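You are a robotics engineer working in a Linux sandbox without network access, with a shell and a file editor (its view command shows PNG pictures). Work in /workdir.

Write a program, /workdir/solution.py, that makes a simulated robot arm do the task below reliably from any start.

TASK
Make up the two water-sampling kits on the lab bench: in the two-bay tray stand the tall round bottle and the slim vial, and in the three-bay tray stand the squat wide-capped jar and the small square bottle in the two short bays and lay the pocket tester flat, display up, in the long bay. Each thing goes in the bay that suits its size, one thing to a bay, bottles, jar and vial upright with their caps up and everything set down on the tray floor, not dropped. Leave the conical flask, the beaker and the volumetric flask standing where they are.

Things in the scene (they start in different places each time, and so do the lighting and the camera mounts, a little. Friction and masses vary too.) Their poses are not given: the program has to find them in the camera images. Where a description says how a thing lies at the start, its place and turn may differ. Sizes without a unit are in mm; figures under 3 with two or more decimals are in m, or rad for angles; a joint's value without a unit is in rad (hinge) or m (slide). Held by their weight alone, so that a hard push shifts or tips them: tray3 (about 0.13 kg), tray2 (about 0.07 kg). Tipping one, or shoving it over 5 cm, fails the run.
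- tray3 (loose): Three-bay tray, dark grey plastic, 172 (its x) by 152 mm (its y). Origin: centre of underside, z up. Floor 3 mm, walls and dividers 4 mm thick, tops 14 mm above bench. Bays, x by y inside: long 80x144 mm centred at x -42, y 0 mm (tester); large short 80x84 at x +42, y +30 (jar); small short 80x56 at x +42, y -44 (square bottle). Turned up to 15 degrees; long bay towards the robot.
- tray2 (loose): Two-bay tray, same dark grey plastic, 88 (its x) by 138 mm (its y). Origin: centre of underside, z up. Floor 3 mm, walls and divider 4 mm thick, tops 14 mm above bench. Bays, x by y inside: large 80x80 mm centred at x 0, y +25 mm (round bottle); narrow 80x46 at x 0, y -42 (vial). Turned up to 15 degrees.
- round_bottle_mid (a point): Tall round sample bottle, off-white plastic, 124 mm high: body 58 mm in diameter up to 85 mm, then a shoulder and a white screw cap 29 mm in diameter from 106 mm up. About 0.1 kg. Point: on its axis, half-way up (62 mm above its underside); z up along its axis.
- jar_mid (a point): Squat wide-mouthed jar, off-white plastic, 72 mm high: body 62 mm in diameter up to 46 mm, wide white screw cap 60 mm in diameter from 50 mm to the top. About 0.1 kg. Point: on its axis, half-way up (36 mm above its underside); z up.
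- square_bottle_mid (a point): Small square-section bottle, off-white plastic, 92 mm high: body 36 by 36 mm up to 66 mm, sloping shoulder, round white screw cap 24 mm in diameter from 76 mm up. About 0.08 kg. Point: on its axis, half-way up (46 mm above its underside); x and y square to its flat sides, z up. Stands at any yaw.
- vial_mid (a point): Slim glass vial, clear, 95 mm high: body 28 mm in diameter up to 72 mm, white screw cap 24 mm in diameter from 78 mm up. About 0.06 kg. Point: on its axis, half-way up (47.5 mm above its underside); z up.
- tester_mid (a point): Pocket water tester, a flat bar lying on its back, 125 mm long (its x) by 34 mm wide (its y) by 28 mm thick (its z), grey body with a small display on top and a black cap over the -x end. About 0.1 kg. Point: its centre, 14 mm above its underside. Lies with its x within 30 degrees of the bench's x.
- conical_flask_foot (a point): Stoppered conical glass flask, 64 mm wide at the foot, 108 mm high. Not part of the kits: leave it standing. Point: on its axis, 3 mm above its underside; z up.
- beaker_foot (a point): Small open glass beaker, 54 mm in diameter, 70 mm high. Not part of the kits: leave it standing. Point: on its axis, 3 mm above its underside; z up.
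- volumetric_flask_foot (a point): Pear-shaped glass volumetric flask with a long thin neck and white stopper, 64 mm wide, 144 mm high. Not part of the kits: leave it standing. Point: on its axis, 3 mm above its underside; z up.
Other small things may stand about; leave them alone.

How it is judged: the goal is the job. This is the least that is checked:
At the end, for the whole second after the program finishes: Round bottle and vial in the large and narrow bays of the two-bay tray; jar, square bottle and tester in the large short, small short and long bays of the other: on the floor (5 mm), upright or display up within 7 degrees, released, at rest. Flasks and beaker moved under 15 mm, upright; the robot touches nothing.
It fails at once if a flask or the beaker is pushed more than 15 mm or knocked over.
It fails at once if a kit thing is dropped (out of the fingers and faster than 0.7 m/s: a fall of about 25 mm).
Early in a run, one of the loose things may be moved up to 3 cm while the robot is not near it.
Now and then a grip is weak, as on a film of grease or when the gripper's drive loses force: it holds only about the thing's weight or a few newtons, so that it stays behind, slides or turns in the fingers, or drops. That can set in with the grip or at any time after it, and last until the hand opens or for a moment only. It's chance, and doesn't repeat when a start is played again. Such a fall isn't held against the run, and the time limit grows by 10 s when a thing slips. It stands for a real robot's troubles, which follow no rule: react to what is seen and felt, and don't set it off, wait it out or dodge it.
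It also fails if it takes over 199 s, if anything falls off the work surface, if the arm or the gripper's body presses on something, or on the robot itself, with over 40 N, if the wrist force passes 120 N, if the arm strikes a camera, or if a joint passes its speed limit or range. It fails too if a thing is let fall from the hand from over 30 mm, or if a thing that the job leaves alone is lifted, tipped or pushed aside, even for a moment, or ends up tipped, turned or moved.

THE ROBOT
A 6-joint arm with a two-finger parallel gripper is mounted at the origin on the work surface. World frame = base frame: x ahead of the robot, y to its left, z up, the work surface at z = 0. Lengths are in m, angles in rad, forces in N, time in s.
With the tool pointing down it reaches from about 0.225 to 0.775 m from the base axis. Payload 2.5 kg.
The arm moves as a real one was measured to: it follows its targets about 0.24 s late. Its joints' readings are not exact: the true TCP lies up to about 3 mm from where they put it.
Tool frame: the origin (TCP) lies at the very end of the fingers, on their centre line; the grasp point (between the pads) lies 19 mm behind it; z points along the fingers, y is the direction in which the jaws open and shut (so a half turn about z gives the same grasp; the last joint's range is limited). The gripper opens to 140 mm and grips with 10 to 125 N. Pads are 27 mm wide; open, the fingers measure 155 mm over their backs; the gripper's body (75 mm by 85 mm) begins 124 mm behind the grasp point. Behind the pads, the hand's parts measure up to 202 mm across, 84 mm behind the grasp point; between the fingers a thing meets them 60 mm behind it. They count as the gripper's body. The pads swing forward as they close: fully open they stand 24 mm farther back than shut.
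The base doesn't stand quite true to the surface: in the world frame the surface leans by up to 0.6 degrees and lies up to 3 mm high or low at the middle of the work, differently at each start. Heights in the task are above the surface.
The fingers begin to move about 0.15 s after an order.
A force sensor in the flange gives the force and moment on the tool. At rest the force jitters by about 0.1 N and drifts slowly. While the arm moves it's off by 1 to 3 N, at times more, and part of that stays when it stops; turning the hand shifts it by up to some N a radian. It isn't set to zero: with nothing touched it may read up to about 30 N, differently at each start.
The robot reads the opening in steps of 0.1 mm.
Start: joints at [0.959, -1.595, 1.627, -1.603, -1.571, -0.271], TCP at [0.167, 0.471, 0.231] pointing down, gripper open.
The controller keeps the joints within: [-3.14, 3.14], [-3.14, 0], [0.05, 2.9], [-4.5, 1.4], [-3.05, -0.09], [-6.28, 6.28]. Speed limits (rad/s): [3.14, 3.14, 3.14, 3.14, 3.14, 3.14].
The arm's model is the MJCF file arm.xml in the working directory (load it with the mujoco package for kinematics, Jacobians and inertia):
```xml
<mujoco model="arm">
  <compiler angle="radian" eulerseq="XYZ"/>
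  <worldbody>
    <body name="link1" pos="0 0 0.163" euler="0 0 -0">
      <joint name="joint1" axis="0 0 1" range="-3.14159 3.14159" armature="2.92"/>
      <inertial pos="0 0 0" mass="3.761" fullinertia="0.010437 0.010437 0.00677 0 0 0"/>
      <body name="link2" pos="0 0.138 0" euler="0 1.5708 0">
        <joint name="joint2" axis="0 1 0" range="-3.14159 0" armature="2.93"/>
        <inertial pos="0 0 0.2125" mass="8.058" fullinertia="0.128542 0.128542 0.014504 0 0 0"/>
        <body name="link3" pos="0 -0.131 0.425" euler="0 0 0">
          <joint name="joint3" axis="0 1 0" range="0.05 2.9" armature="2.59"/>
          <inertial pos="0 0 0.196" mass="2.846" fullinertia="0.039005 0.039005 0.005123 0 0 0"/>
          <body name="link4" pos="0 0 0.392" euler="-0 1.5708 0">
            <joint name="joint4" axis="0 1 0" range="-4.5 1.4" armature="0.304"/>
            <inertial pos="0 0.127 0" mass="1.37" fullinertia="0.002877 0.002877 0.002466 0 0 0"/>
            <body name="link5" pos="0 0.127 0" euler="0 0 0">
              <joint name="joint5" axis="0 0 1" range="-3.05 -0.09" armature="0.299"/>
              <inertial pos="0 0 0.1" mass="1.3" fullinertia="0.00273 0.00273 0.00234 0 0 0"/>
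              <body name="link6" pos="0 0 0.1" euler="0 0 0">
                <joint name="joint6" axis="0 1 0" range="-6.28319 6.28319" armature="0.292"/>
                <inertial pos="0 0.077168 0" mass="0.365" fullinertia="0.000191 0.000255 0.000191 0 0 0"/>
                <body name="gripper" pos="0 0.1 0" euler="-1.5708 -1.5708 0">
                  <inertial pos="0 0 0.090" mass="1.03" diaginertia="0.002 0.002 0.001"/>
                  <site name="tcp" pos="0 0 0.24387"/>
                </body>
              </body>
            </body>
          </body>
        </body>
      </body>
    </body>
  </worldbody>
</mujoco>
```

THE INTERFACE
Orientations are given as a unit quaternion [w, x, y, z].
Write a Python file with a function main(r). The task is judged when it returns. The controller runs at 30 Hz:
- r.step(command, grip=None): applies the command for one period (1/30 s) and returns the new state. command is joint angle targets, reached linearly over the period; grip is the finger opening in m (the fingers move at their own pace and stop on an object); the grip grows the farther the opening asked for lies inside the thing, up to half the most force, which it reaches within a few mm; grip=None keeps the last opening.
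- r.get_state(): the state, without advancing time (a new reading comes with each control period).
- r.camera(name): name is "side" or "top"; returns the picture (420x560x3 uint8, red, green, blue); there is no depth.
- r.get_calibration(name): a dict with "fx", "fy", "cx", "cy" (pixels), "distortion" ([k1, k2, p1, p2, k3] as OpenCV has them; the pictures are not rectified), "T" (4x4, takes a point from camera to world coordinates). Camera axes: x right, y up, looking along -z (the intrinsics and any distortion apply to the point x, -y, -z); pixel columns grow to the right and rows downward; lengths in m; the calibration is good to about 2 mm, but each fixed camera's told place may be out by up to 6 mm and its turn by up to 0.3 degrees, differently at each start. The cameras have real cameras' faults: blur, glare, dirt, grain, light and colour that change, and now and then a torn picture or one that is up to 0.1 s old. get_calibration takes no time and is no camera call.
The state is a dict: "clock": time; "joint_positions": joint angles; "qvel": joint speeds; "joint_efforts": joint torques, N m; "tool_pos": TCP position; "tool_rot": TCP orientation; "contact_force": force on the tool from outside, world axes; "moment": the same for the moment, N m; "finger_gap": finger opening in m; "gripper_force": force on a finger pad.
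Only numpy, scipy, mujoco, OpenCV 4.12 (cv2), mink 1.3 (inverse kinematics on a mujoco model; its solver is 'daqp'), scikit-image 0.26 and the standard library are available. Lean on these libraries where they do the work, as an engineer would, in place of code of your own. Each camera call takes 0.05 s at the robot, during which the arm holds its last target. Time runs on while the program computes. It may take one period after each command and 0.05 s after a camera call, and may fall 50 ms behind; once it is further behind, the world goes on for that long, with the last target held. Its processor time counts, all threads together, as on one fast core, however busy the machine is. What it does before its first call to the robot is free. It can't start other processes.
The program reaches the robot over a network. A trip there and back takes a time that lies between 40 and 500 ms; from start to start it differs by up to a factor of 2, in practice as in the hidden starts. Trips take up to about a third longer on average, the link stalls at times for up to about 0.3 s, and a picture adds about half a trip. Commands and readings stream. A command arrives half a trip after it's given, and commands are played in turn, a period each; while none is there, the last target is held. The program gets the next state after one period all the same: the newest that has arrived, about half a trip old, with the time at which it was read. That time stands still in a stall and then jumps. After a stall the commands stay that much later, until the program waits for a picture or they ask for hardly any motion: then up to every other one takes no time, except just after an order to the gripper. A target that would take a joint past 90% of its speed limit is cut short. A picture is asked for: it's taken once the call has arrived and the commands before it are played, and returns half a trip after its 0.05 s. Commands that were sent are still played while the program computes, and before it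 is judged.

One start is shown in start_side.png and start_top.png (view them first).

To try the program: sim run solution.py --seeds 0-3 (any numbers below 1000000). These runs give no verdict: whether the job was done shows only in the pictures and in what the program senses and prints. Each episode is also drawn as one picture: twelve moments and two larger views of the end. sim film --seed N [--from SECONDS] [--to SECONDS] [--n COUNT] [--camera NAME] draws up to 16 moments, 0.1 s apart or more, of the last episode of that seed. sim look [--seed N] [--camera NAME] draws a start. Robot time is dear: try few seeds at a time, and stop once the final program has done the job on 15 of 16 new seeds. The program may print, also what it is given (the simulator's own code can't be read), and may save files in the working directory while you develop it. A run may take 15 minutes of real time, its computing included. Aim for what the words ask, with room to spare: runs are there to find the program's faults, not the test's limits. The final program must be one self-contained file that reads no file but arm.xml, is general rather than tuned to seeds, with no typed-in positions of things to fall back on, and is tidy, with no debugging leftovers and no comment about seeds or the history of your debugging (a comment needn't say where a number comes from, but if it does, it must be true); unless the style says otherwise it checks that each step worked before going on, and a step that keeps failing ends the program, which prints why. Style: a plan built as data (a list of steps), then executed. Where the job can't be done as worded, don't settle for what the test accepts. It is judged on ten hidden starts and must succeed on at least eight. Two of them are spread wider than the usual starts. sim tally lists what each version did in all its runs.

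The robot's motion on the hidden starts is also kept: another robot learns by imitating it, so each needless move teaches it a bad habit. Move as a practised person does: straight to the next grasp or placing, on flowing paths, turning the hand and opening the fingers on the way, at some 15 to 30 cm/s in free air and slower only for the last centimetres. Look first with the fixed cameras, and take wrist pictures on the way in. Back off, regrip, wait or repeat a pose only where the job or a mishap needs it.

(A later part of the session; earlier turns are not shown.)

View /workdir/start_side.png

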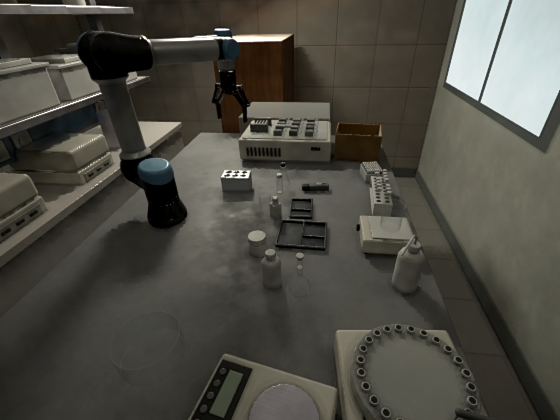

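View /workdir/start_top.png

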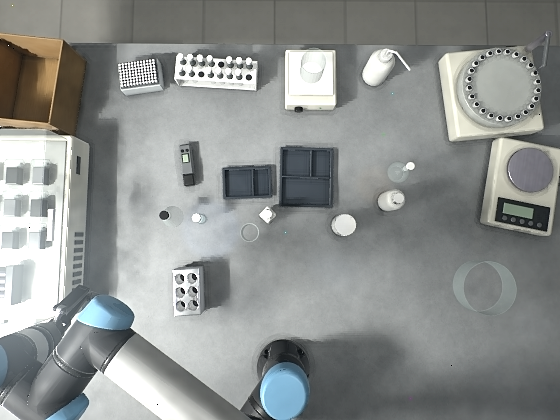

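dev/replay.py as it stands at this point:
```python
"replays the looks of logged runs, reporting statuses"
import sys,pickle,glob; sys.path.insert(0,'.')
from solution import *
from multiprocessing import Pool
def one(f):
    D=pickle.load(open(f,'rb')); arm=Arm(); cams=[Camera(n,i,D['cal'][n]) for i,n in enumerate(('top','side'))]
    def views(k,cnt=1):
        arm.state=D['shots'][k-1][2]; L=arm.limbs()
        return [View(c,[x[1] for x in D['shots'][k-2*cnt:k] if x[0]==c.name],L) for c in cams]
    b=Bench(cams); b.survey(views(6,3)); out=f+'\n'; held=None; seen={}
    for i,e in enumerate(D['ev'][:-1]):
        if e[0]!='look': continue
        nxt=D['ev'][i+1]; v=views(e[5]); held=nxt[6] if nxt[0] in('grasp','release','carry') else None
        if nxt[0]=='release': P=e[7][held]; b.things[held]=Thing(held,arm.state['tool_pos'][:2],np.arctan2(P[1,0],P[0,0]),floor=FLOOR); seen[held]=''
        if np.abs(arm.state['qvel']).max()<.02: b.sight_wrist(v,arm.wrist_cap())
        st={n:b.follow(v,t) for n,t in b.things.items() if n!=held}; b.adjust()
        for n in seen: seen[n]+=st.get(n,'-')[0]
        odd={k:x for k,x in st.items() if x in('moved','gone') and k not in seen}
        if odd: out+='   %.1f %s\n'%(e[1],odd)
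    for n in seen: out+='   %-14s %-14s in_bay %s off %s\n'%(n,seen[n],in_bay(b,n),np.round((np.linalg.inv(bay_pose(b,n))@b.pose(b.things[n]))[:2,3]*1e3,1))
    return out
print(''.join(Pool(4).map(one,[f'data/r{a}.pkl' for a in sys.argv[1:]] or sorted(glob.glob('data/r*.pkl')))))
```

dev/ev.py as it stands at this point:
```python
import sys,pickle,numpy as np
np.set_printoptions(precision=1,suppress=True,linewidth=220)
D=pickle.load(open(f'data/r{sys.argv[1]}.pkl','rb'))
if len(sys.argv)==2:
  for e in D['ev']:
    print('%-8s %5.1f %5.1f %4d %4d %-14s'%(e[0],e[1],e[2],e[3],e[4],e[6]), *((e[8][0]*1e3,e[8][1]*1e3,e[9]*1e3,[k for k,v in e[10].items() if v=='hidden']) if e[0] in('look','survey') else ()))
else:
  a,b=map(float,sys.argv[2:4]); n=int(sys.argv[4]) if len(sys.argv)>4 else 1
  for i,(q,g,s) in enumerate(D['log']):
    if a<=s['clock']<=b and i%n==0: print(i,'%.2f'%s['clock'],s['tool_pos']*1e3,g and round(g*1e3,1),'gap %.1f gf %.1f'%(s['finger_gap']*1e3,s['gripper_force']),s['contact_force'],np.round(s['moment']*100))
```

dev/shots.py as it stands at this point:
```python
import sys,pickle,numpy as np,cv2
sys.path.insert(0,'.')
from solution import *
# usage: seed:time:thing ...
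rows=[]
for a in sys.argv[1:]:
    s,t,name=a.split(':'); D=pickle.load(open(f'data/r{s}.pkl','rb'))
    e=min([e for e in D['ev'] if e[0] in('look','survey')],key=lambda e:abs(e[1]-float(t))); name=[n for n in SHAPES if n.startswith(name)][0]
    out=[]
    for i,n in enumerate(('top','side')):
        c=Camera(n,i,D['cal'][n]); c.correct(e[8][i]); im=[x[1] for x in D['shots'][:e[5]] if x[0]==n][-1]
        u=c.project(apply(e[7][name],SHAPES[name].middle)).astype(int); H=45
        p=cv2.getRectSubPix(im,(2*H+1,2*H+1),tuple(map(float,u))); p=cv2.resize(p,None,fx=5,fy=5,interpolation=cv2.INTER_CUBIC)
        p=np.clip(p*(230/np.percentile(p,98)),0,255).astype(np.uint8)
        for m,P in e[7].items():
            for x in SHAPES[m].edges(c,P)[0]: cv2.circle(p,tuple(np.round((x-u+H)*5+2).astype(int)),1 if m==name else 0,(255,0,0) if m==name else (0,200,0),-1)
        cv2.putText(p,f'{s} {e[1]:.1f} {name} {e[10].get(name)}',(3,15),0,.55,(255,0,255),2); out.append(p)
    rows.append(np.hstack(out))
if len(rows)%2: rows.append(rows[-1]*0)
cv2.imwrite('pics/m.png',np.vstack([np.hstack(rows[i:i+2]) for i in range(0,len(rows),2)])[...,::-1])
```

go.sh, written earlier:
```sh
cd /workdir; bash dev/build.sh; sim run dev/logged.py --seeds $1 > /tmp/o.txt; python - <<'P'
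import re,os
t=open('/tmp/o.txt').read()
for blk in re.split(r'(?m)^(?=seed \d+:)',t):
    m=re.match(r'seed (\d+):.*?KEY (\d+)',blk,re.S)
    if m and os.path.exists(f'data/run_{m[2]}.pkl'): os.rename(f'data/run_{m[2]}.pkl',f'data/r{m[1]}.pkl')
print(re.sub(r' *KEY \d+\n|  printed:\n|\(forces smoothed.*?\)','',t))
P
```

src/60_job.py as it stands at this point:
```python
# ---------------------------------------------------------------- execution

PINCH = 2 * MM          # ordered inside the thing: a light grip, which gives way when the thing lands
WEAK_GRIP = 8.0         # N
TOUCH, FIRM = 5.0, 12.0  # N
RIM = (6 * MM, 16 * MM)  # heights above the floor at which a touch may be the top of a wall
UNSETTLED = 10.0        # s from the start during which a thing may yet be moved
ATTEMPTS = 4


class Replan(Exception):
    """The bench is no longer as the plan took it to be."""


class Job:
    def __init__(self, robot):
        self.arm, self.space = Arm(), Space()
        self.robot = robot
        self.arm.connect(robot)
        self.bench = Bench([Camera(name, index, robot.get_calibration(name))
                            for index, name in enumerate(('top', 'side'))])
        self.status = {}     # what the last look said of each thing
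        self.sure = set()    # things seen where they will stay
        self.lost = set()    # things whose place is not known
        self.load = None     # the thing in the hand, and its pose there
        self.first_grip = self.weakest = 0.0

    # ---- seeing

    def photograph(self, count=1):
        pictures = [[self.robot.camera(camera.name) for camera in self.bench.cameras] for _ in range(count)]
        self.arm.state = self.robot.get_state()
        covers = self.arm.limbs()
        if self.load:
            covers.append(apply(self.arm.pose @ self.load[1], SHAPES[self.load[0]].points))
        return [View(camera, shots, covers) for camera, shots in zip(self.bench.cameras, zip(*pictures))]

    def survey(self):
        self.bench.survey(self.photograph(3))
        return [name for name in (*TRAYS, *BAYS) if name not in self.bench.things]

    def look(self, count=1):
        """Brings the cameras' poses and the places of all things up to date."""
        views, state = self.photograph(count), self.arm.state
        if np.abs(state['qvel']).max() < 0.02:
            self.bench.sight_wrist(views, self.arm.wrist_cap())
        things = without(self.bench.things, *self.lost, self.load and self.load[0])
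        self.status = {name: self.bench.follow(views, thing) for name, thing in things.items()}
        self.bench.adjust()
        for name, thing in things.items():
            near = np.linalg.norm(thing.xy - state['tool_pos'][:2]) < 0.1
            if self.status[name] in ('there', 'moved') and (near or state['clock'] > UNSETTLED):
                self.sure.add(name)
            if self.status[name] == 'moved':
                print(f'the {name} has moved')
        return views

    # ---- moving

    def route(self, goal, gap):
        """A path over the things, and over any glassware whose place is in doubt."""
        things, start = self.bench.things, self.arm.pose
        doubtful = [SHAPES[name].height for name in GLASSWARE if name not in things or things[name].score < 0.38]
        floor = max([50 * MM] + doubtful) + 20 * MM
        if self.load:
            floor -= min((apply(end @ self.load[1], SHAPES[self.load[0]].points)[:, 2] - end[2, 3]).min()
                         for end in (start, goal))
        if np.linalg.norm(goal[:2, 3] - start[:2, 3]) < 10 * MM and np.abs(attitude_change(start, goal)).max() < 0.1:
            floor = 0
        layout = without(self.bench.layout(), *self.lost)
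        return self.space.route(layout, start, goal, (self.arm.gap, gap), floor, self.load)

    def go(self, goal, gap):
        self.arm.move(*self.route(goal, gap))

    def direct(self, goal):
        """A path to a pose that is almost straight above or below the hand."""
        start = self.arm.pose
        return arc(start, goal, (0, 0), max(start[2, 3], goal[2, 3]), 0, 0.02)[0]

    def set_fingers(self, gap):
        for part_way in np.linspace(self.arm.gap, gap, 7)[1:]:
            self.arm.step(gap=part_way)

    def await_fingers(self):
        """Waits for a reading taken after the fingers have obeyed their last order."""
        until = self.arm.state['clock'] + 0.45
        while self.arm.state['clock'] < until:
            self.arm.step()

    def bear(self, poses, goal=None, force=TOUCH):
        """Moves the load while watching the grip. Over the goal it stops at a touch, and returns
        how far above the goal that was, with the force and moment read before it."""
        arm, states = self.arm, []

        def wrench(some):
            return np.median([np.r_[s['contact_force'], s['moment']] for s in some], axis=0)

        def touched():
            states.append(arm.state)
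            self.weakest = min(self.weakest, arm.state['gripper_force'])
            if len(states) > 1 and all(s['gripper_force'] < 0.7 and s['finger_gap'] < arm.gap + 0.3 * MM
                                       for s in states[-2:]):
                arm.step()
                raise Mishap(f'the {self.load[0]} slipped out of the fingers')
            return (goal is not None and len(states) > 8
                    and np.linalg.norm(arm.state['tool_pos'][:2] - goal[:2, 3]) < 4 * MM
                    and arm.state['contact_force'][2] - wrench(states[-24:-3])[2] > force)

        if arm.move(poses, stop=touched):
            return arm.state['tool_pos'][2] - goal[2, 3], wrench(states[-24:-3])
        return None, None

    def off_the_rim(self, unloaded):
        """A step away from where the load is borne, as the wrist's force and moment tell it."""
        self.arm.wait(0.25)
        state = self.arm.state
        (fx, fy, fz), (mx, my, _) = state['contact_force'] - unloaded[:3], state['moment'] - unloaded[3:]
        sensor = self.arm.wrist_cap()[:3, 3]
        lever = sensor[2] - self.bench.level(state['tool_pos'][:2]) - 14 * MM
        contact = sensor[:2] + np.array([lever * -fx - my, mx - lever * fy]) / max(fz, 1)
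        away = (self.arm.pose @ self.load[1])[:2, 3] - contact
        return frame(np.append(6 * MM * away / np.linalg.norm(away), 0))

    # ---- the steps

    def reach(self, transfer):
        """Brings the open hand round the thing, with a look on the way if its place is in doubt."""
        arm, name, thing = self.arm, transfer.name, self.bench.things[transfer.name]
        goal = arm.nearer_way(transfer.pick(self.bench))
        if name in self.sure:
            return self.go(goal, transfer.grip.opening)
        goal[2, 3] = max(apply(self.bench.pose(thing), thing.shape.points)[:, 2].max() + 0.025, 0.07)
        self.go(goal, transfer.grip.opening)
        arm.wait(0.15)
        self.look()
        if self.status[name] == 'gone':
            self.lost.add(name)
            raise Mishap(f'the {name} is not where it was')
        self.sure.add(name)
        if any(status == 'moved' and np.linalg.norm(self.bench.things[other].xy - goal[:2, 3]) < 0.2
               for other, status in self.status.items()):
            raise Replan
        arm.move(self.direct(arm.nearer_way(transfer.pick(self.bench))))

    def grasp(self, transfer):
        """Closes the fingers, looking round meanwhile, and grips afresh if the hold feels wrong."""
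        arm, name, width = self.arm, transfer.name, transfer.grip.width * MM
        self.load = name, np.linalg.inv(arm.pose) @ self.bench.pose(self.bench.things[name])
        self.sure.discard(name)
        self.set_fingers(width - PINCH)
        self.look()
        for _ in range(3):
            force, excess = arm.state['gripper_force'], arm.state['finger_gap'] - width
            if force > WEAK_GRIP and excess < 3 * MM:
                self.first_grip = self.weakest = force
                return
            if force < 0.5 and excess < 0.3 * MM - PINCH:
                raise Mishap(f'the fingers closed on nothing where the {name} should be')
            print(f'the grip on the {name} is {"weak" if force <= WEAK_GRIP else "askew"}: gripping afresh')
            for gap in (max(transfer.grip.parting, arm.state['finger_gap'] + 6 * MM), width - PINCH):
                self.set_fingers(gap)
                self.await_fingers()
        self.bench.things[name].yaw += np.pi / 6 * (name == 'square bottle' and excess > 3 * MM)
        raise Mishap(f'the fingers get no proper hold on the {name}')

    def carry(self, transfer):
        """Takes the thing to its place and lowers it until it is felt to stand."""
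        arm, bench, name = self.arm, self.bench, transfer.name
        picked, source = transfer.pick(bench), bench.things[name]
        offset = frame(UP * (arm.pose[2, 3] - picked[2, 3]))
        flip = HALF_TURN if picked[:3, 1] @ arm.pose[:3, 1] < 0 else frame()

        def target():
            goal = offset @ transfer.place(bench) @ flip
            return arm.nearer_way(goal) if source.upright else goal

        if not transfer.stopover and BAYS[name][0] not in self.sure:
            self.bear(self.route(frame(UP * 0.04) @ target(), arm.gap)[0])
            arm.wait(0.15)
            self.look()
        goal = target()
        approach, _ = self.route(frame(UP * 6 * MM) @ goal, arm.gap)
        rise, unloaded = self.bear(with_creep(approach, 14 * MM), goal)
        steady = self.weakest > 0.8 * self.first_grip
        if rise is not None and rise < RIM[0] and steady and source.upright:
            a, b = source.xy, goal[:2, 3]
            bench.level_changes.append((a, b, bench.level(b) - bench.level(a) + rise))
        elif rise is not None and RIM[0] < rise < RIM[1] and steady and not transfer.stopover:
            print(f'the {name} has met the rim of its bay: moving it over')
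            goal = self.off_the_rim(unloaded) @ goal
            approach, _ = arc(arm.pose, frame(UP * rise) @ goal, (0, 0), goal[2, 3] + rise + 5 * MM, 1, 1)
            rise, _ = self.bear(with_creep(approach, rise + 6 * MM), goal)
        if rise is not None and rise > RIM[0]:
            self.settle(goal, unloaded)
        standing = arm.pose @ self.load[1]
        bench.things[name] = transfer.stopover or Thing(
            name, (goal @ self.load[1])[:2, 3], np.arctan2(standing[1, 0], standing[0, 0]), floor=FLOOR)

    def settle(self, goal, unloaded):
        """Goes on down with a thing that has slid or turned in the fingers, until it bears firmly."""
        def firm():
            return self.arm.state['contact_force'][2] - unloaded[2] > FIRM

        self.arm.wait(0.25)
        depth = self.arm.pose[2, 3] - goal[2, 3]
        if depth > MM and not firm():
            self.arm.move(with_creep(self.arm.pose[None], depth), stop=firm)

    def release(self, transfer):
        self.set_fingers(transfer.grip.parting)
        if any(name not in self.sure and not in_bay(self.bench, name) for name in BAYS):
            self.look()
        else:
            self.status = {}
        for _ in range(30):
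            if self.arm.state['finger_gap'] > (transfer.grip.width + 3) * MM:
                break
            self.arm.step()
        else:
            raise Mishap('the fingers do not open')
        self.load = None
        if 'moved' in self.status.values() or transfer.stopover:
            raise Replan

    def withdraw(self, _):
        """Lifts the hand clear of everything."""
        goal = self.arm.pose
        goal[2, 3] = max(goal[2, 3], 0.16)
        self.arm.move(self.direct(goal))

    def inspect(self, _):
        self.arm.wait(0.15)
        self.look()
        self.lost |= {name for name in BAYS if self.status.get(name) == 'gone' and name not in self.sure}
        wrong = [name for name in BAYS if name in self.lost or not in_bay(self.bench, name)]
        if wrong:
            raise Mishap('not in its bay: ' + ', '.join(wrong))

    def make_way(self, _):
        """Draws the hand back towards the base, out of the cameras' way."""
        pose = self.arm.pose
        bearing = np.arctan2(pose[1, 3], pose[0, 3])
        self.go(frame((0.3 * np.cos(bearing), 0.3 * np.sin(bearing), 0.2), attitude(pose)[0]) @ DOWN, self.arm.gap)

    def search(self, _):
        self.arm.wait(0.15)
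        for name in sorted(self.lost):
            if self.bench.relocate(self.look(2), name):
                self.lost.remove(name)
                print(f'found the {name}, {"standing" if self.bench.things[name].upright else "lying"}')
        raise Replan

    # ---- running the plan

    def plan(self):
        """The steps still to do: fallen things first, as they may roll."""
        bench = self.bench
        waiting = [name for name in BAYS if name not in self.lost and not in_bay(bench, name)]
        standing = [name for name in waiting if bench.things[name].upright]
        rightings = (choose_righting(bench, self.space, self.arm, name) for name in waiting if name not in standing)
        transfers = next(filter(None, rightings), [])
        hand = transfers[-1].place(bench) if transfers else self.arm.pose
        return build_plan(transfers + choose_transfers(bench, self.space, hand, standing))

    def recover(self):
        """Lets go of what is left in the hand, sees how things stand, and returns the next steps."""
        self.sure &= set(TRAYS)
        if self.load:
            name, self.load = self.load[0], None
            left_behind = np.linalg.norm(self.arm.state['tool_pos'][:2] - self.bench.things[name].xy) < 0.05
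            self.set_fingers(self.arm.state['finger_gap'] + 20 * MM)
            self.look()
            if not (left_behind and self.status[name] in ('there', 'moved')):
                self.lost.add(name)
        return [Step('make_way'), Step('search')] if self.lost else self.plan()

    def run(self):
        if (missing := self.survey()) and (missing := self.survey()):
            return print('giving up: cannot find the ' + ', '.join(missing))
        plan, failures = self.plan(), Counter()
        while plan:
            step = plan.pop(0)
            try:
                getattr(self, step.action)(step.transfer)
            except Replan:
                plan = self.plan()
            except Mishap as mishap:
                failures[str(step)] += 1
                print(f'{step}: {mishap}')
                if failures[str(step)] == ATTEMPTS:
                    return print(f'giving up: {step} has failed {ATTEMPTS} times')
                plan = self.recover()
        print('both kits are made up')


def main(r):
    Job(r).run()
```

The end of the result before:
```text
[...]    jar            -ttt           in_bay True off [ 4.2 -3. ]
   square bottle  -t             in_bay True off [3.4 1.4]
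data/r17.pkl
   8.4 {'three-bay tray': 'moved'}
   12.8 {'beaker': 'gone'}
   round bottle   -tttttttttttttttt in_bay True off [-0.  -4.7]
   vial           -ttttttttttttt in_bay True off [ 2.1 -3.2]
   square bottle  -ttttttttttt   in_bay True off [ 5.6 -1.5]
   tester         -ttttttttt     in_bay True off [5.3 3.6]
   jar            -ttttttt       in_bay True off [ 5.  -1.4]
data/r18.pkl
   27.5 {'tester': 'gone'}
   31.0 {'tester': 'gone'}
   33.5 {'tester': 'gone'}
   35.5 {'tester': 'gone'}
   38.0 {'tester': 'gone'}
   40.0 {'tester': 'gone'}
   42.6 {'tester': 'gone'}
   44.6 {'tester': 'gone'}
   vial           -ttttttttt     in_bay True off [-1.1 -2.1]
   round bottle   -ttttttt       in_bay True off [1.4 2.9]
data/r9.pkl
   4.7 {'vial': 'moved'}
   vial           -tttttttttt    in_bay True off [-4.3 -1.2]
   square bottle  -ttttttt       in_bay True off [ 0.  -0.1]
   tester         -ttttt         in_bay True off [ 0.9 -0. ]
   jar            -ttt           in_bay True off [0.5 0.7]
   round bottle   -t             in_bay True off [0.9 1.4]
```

```bash
cd /workdir; python - <<'E'
s=open('src/60_job.py').read()
s=s.replace('''        for name, thing in things.items():
            near = np.linalg.norm(thing.xy - state['tool_pos'][:2]) < 0.1
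            if self.status[name] in ('there', 'moved') and (near or state['clock'] > UNSETTLED):
                self.sure.add(name)
            if self.status[name] == 'moved':
''','''        for name, status in self.status.items():
            if status in ('there', 'moved') and state['clock'] > UNSETTLED:
                self.sure.add(name)
            if status == 'moved':
''')
open('src/60_job.py','w').write(s)
E
bash dev/go.sh 18-21; for s in 18 19 20 21; do ls data/r$s.pkl; done; python dev/replay.py 18 19 20 21
```

```text
seed 18: ran (73.78 s, 5.17 s of it while the program computed)
  peaks : {'wrist_N': 27.11, 'joint_speed': 0.32}
       plan [('tester', 0), ('vial', 0), ('round bottle', 0), ('square bottle', 0), ('jar', 0)]
    the tester has met the rim of its bay: moving it over
       carry tester        9.1-16.1 grip 24..26 gap 32.9 rise -
    the tester has moved
       look 19.1 {'tester': ('moved', [4.0, 20.0])}
       carry vial          19.8-22.4 grip 20..20 gap 26.8 rise 2.5
       carry round bottle  26.0-28.8 grip 22..22 gap 56.8 rise 0.3
       carry square bottle 32.6-36.9 grip 34..35 gap 35.3 rise 1.0
       carry jar           40.3-43.3 grip 21..21 gap 60.7 rise 1.2
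    inspect: not in its bay: tester
       plan [('tester', 3)]
    the tester has met the rim of its bay: moving it over
       carry tester        49.3-52.8 grip 25..26 gap 32.9 rise -
    the tester has moved
       look 55.0 {'tester': ('moved', [1.0, 13.0])}
    inspect: not in its bay: tester
       plan [('tester', 3)]
       carry tester        59.4-61.7 grip 22..23 gap 32.8 rise 0.7
    inspect: not in its bay: tester
       plan [('tester', 3)]
       carry tester        68.4-69.5 grip 21..22 gap 32.8 rise -0.1
    inspect: not in its bay: tester
    giving up: inspect has failed 4 times
seed 19: ran (40.98 s, 2.7 s of it while the program computed)
  peaks : {'wrist_N': 32.36, 'joint_speed': 0.55}
       plan [('vial', 0), ('round bottle', 0), ('tester', 0), ('jar', 0), ('square bottle', 0)]
    the jar has moved
       look 4.6 {'jar': ('moved', [-30.0, -1.0])}
       carry vial          7.0-11.2 grip 20..20 gap 26.8 rise 1.0
       carry round bottle  14.7-17.8 grip 20..21 gap 56.8 rise 0.6
       carry tester        20.9-24.6 grip 24..25 gap 32.9 rise -0.6
       carry jar           27.4-30.1 grip 18..19 gap 60.7 rise 0.1
       carry square bottle 34.1-37.6 grip 28..29 gap 35.1 rise -0.1
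    both kits are made up
seed 20: ran (43.61 s, 3.71 s of it while the program computed)
  peaks : {'wrist_N': 32.25, 'joint_speed': 0.39}
       plan [('square bottle', 0), ('tester', 0), ('vial', 0), ('jar', 0), ('round bottle', 0)]
    the vial has moved
       look 7.7 {'vial': ('moved', [-20.0, -9.0])}
       plan [('square bottle', 0), ('tester', 0), ('vial', 0), ('jar', 0), ('round bottle', 0)]
       carry square bottle 10.0-14.0 grip 28..28 gap 35.1 rise 1.1
       carry tester        17.6-20.9 grip 23..25 gap 32.9 rise 0.3
       carry vial          23.9-26.8 grip 18..19 gap 26.7 rise 0.9
       look 29.1 {'beaker': 'gone'}
       carry jar           29.6-32.2 grip 15..15 gap 60.6 rise 0.6
       carry round bottle  36.0-40.3 grip 21..21 gap 56.8 rise 0.7
    both kits are made up
seed 21: ran (47.93 s, 4.67 s of it while the program computed)
  peaks : {'wrist_N': 30.94, 'joint_speed': 0.46}
       plan [('round bottle', 0), ('vial', 0), ('tester', 0), ('jar', 0), ('square bottle', 0)]
    the tester has moved
       look 8.3 {'tester': ('moved', [21.0, -1.0])}
       carry round bottle  8.9-9.5 grip 0..19 gap 56.0 rise -
    carry (round bottle): the round bottle slipped out of the fingers
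       look 9.7 {'beaker': 'gone'}
       plan [('round bottle', 0), ('vial', 0), ('tester', 0), ('jar', 0), ('square bottle', 0)]
       carry round bottle  12.0-12.7 grip 0..11 gap 56.0 rise -
    carry (round bottle): the round bottle slipped out of the fingers
       look 12.9 {'beaker': 'gone'}
       plan [('round bottle', 0), ('vial', 0), ('tester', 0), ('jar', 0), ('square bottle', 0)]
       carry round bottle  15.2-18.4 grip 25..26 gap 56.9 rise -0.8
    the round bottle has moved
       look 20.8 {'round bottle': ('moved', [0.0, -9.0])}
       carry vial          21.3-23.8 grip 20..21 gap 26.8 rise -0.1
       carry tester        27.5-31.1 grip 24..24 gap 32.9 rise 0.4
       carry jar           35.1-38.8 grip 18..19 gap 60.7 rise -0.2
       carry square bottle 41.6-44.6 grip 28..29 gap 35.1 rise -0.0
    both kits are made up
seed 18 drawn, picture: /workdir/pics/film_36_18.png
seed 19 drawn, picture: /workdir/pics/film_36_19.png
seed 20 drawn, picture: /workdir/pics/film_36_20.png
seed 21 drawn, picture: /workdir/pics/film_36_21.png
4 run

data/r18.pkl
data/r19.pkl
data/r20.pkl
data/r21.pkl
data/r18.pkl
   25.3 {'vial': 'gone'}
   31.9 {'round bottle': 'gone', 'vial': 'gone'}
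   39.6 {'round bottle': 'gone', 'square bottle': 'gone'}
   44.9 {'jar': 'gone', 'round bottle': 'gone', 'vial': 'gone', 'square bottle': 'gone'}
   46.9 {'jar': 'gone', 'vial': 'gone', 'square bottle': 'gone'}
   48.6 {'jar': 'gone', 'vial': 'gone'}
   53.0 {'jar': 'gone', 'vial': 'gone'}
   55.0 {'jar': 'gone', 'vial': 'gone', 'square bottle': 'gone'}
   56.9 {'jar': 'gone', 'vial': 'gone', 'square bottle': 'gone'}
   58.7 {'jar': 'gone', 'vial': 'gone'}
   61.9 {'jar': 'gone', 'vial': 'gone'}
   63.9 {'jar': 'gone', 'vial': 'gone', 'square bottle': 'gone'}
   65.8 {'jar': 'gone', 'vial': 'gone', 'square bottle': 'gone'}
   67.6 {'jar': 'gone', 'vial': 'gone'}
   69.7 {'jar': 'gone', 'vial': 'gone'}
   71.7 {'jar': 'gone', 'vial': 'gone', 'square bottle': 'gone'}
   tester         -m             in_bay False off [ -1.3 -32.2]
data/r19.pkl
   4.6 {'jar': 'moved'}
   20.4 {'round bottle': 'gone'}
   26.9 {'round bottle': 'gone', 'tester': 'gone'}
   33.5 {'jar': 'gone', 'round bottle': 'gone', 'tester': 'gone'}
   39.1 {'jar': 'gone', 'round bottle': 'gone', 'tester': 'gone', 'square bottle': 'gone'}
   vial           -ttttt         in_bay True off [-1.9 -0.6]
data/r20.pkl
   7.7 {'vial': 'moved'}
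   17.1 {'square bottle': 'gone'}
   23.4 {'tester': 'gone', 'square bottle': 'gone'}
   29.1 {'tester': 'gone', 'vial': 'gone', 'square bottle': 'gone'}
   35.5 {'jar': 'gone', 'tester': 'gone', 'vial': 'gone', 'square bottle': 'gone'}
   41.7 {'jar': 'gone', 'round bottle': 'gone', 'tester': 'gone', 'vial': 'gone', 'volumetric flask': 'gone', 'square bottle': 'gone'}
data/r21.pkl
   8.3 {'tester': 'moved'}
   9.7 {'beaker': 'gone'}
   12.9 {'beaker': 'gone'}
   20.8 {'round bottle': 'gone'}
   26.9 {'round bottle': 'gone', 'vial': 'gone'}
   34.6 {'round bottle': 'gone', 'tester': 'gone', 'vial': 'gone'}
   41.1 {'jar': 'gone', 'round bottle': 'gone', 'tester': 'gone', 'vial': 'gone'}
   46.1 {'jar': 'gone', 'round bottle': 'gone', 'tester': 'gone', 'vial': 'gone', 'square bottle': 'gone'}
```

```bash
cd /workdir; python dev/ev.py 18 | cut -c1-150 | head -30; python dev/ev.py 21 | cut -c1-150| head -32;  python dev/shots.py 18:0:tester 18:6:tester 18:19:tester 18:47:tester 18:72:tester 21:7:round 21:12.9:round 21:20.8:round; python dev/ev.py 18 13.5 16.5 3
```

View /workdir/pics/m.png

```text
survey     0.0   4.3    0    0                [-0.3  0.3  0.8  0.4  0.1  0.6] [ 0.3 -0.3 -1.7 -1.7  0.4 -0.7] [0.4 2.1 1.4] []
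plan       4.3   4.4    0    0               
look       6.6   7.4   67   67                [-0.5  0.4  1.1  0.5  0.2  1.2] [-0.1 -0.4 -1.6 -1.4  0.6 -0.8] [0.5 2.7 0.9] ['tester']
reach      4.4   8.3    0   94 tester        
look       8.5   9.1  100  100                [-0.8  0.   1.   0.3  0.3  1.7] [-0.5 -0.6 -1.6 -1.4  0.8 -0.9] [0.9 2.9 1.4] []
grasp      8.3   9.1   94  100 tester        
look      13.2  13.8  219  219                [-0.7  0.1  0.7  0.4  0.3  1.6] [-0.4 -0.5 -1.1 -1.6  0.6 -0.8] [0.9 2.5 1.4] ['round bottle']
carry      9.1  16.1  100  287 tester        
look      16.3  17.0  293  293                [-0.4  0.7 -0.   0.5  0.1  1.3] [-0.5 -1.6 -1.6 -1.3 -0.4 -0.5] [ 1.2 -2.6  0.9] ['round bottle', 'squar
release   16.1  17.0  287  293 tester        
reach     17.0  18.9  293  350 vial          
look      19.1  19.8  356  356                [-0.9  0.2  0.2  0.5  0.   1. ] [-0.6 -2.1 -1.3 -1.4 -0.2 -0.4] [ 1.6 -2.9  0.3] ['conical flask', 'squa
grasp     18.9  19.8  350  356 vial          
carry     19.8  22.4  356  433 vial          
release   22.4  22.8  433  445 vial          
reach     22.8  25.1  445  514 round bottle  
look      25.3  26.0  520  520                [-1.1 -0.2  0.2  0.4  0.3  1.2] [-0.5 -1.8 -1.6 -1.   1.2 -0.8] [0.7 6.3 0.8] []
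grasp     25.1  26.0  514  520 round bottle  
carry     26.0  28.8  520  603 round bottle  
release   28.8  29.1  603  615 round bottle  
reach     29.1  31.7  615  689 square bottle 
look      31.9  32.6  695  695                [-1.3 -0.6  0.1  0.4 -0.   1. ] [-0.3 -2.1 -1.3 -1.3  1.2 -0.5] [1.4 5.7 1.5] []
grasp     31.7  32.6  689  695 square bottle 
carry     32.6  36.9  695  825 square bottle 
release   36.9  37.3  825  837 square bottle 
reach     37.3  39.4  837  900 jar           
look      39.6  40.3  906  906                [-1.5 -0.5  0.3  0.2 -0.1  0.5] [-0.2 -2.1 -0.9 -1.6  1.3 -0.3] [1.3 6.1 0.6] ['conical flask']
grasp     39.4  40.3  900  906 jar           
carry     40.3  43.3  906  994 jar           
release   43.3  43.7  994 1006 jar           
survey     0.0   4.0    0    0                [-2.7 -0.5 -1.  -0.4  2.2 -0.8] [ 2.7  0.5  1.5  2.3 -1.5 -1. ] [-0.2 -3.1 -4.6] []
plan       4.0   4.2    0    0               
look       6.5   7.0   71   71                [-3.7 -3.1 -2.8 -1.4  2.3 -0.2] [ 1.6 -0.6  1.   1.6 -1.5 -0.5] [-0.1 -4.8 -6.2] []
reach      4.2   8.1    0  104 round bottle  
look       8.3   8.9  110  110                [-4.  -3.5 -3.1 -1.4  2.1 -0.1] [ 1.6 -0.9  1.4  1.5 -1.3 -0.6] [ 0.2 -6.  -6.2] []
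grasp      8.1   8.9  104  110 round bottle  
carry      8.9   9.5  110  130 round bottle  
look       9.7  10.3  136  136                [-3.9 -3.6 -3.2 -1.5  2.1 -0.3] [ 1.7 -1.   1.3  1.5 -1.4 -0.5] [ 0.2 -6.1 -6.4] []
plan      10.3  10.3  136  136               
recover    9.5  10.3  130  136               
reach     10.3  11.3  136  165 round bottle  
look      11.5  12.0  171  171                [-3.9 -3.6 -3.2 -1.4  2.1 -0.3] [ 1.7 -1.   1.4  1.6 -1.2 -0.5] [ 0.3 -6.1 -6. ] []
grasp     11.3  12.0  165  171 round bottle  
carry     12.0  12.7  171  191 round bottle  
look      12.9  13.4  197  197                [-3.9 -3.6 -3.3 -1.5  2.1 -0.4] [ 1.8 -1.   1.3  1.6 -1.1 -0.4] [ 0.2 -5.8 -6.4] []
plan      13.4  13.5  197  197               
recover   12.7  13.5  191  197               
reach     13.5  14.4  197  226 round bottle  
look      14.6  15.2  232  232                [-4.  -3.7 -3.4 -1.4  2.  -0.3] [ 1.8 -1.1  1.4  1.6 -1.  -0.5] [ 0.3 -5.7 -6.2] []
grasp     14.4  15.2  226  232 round bottle  
carry     15.2  18.4  232  330 round bottle  
release   18.4  18.8  330  340 round bottle  
reach     18.8  20.6  340  395 vial          
look      20.8  21.3  401  401                [-3.9 -3.8 -3.1 -1.3  2.3 -0.7] [ 1.4 -1.1  1.7  1.4 -0.9 -0.8] [ 0.6 -6.7 -5.1] []
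grasp     20.6  21.3  395  401 vial          
carry     21.3  23.8  401  473 vial          
release   23.8  24.1  473  483 vial          
reach     24.1  26.7  483  560 tester        
look      26.9  27.5  566  566                [-3.8 -3.9 -3.  -1.2  2.3 -0.1] [ 1.6 -0.1  2.   1.1 -0.9 -0.5] [ 0.8 -6.7 -5.4] []
grasp     26.7  27.5  560  566 tester        
carry     27.5  31.1  566  675 tester        
release   31.1  31.5  675  685 tester        
219 13.88 [ 612.4 -221.9   53.5] None gap 32.9 gf 24.0 [-4.4 -7.1 -0.2] [-3.  5. 14.]
222 13.97 [ 612.4 -222.    53.6] None gap 32.9 gf 24.0 [-4.2 -6.7  0.1] [-4.  5. 14.]
225 14.08 [ 612.4 -221.9   53.5] None gap 32.9 gf 24.0 [-4.2 -7.5  0.4] [-4.  5. 15.]
228 14.18 [ 612.5 -221.6   53.3] None gap 32.9 gf 24.0 [-4.5 -7.2  0.3] [-2.  4. 14.]
231 14.28 [ 612.7 -221.6   50.4] None gap 32.9 gf 24.0 [-4.  -6.7  0.9] [-4.  5. 14.]
234 14.38 [ 612.7 -221.6   43.5] None gap 32.9 gf 24.0 [-4.  -6.4  0.9] [-4.  4. 15.]
237 14.47 [ 612.6 -221.5   34.8] None gap 32.9 gf 24.0 [-3.9 -7.   0.2] [-3.  5. 14.]
240 14.57 [ 612.5 -221.5   26.1] None gap 32.9 gf 24.0 [-3.9 -6.2  0.1] [-4.  3. 13.]
243 14.68 [ 612.7 -221.7   20.8] None gap 32.9 gf 24.6 [-4.5 -7.6  4.9] [-4. 10. 15.]
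246 14.78 [ 612.8 -221.8   18.4] None gap 32.9 gf 24.7 [-4.6 -7.9  5.4] [-4.  5. 13.]
249 14.88 [ 613.  -221.9   17.7] None gap 32.9 gf 25.6 [-6.9 -5.9 16. ] [53. 95. 21.]
252 14.98 [ 613.3 -222.    17.7] None gap 32.9 gf 25.7 [-7.1 -6.1 16.5] [57. 99. 20.]
255 15.07 [ 613.3 -222.    17.7] None gap 32.9 gf 25.7 [-7.7 -5.8 16.8] [ 59. 104.  20.]
258 15.18 [ 613.3 -222.    17.7] None gap 32.9 gf 25.7 [-7.3 -5.9 16.6] [ 58. 103.  20.]
261 15.28 [ 613.1 -221.9   18.1] None gap 32.9 gf 24.6 [-3.4 -7.3  2.9] [  0. -27.   9.]
264 15.38 [ 612.5 -221.5   21.2] None gap 32.9 gf 24.2 [-4.2 -7.3 -0.8] [-1.  2. 15.]
267 15.48 [ 612.7 -221.6   25. ] None gap 32.9 gf 24.2 [-4.3 -6.2  0.2] [-0.  2. 13.]
270 15.58 [ 612.4 -223.5   25.7] None gap 32.9 gf 24.2 [-3.6 -6.1 -0.6] [ 3.  2. 13.]
273 15.68 [ 612.1 -226.5   25.7] None gap 32.9 gf 24.2 [-3.4 -6.4 -0.7] [-11.   4.  13.]
276 15.78 [ 612.1 -227.4   24.7] None gap 32.9 gf 24.2 [-3.5 -5.8 -0.3] [-4.  3. 12.]
279 15.88 [ 611.9 -227.5   21.2] None gap 32.9 gf 24.2 [-4.5 -6.7  0.3] [-3.  5. 12.]
282 15.97 [ 611.9 -227.5   19. ] None gap 32.9 gf 24.2 [-3.8 -6.5 -0. ] [-3.  3. 14.]
285 16.07 [ 611.9 -227.5   17.7] None gap 32.9 gf 24.8 [-4.9 -5.7  6.7] [23. 45. 15.]
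288 16.18 [ 612.4 -227.8   17.6] 38.0 gap 32.9 gf 25.4 [-5.6 -4.8 14.2] [50. 78. 16.]
291 16.28 [ 612.9 -228.    17.3] 47.0 gap 32.9 gf 26.3 [-6.9 -3.9 23.7] [ 83. 123.  17.]
```

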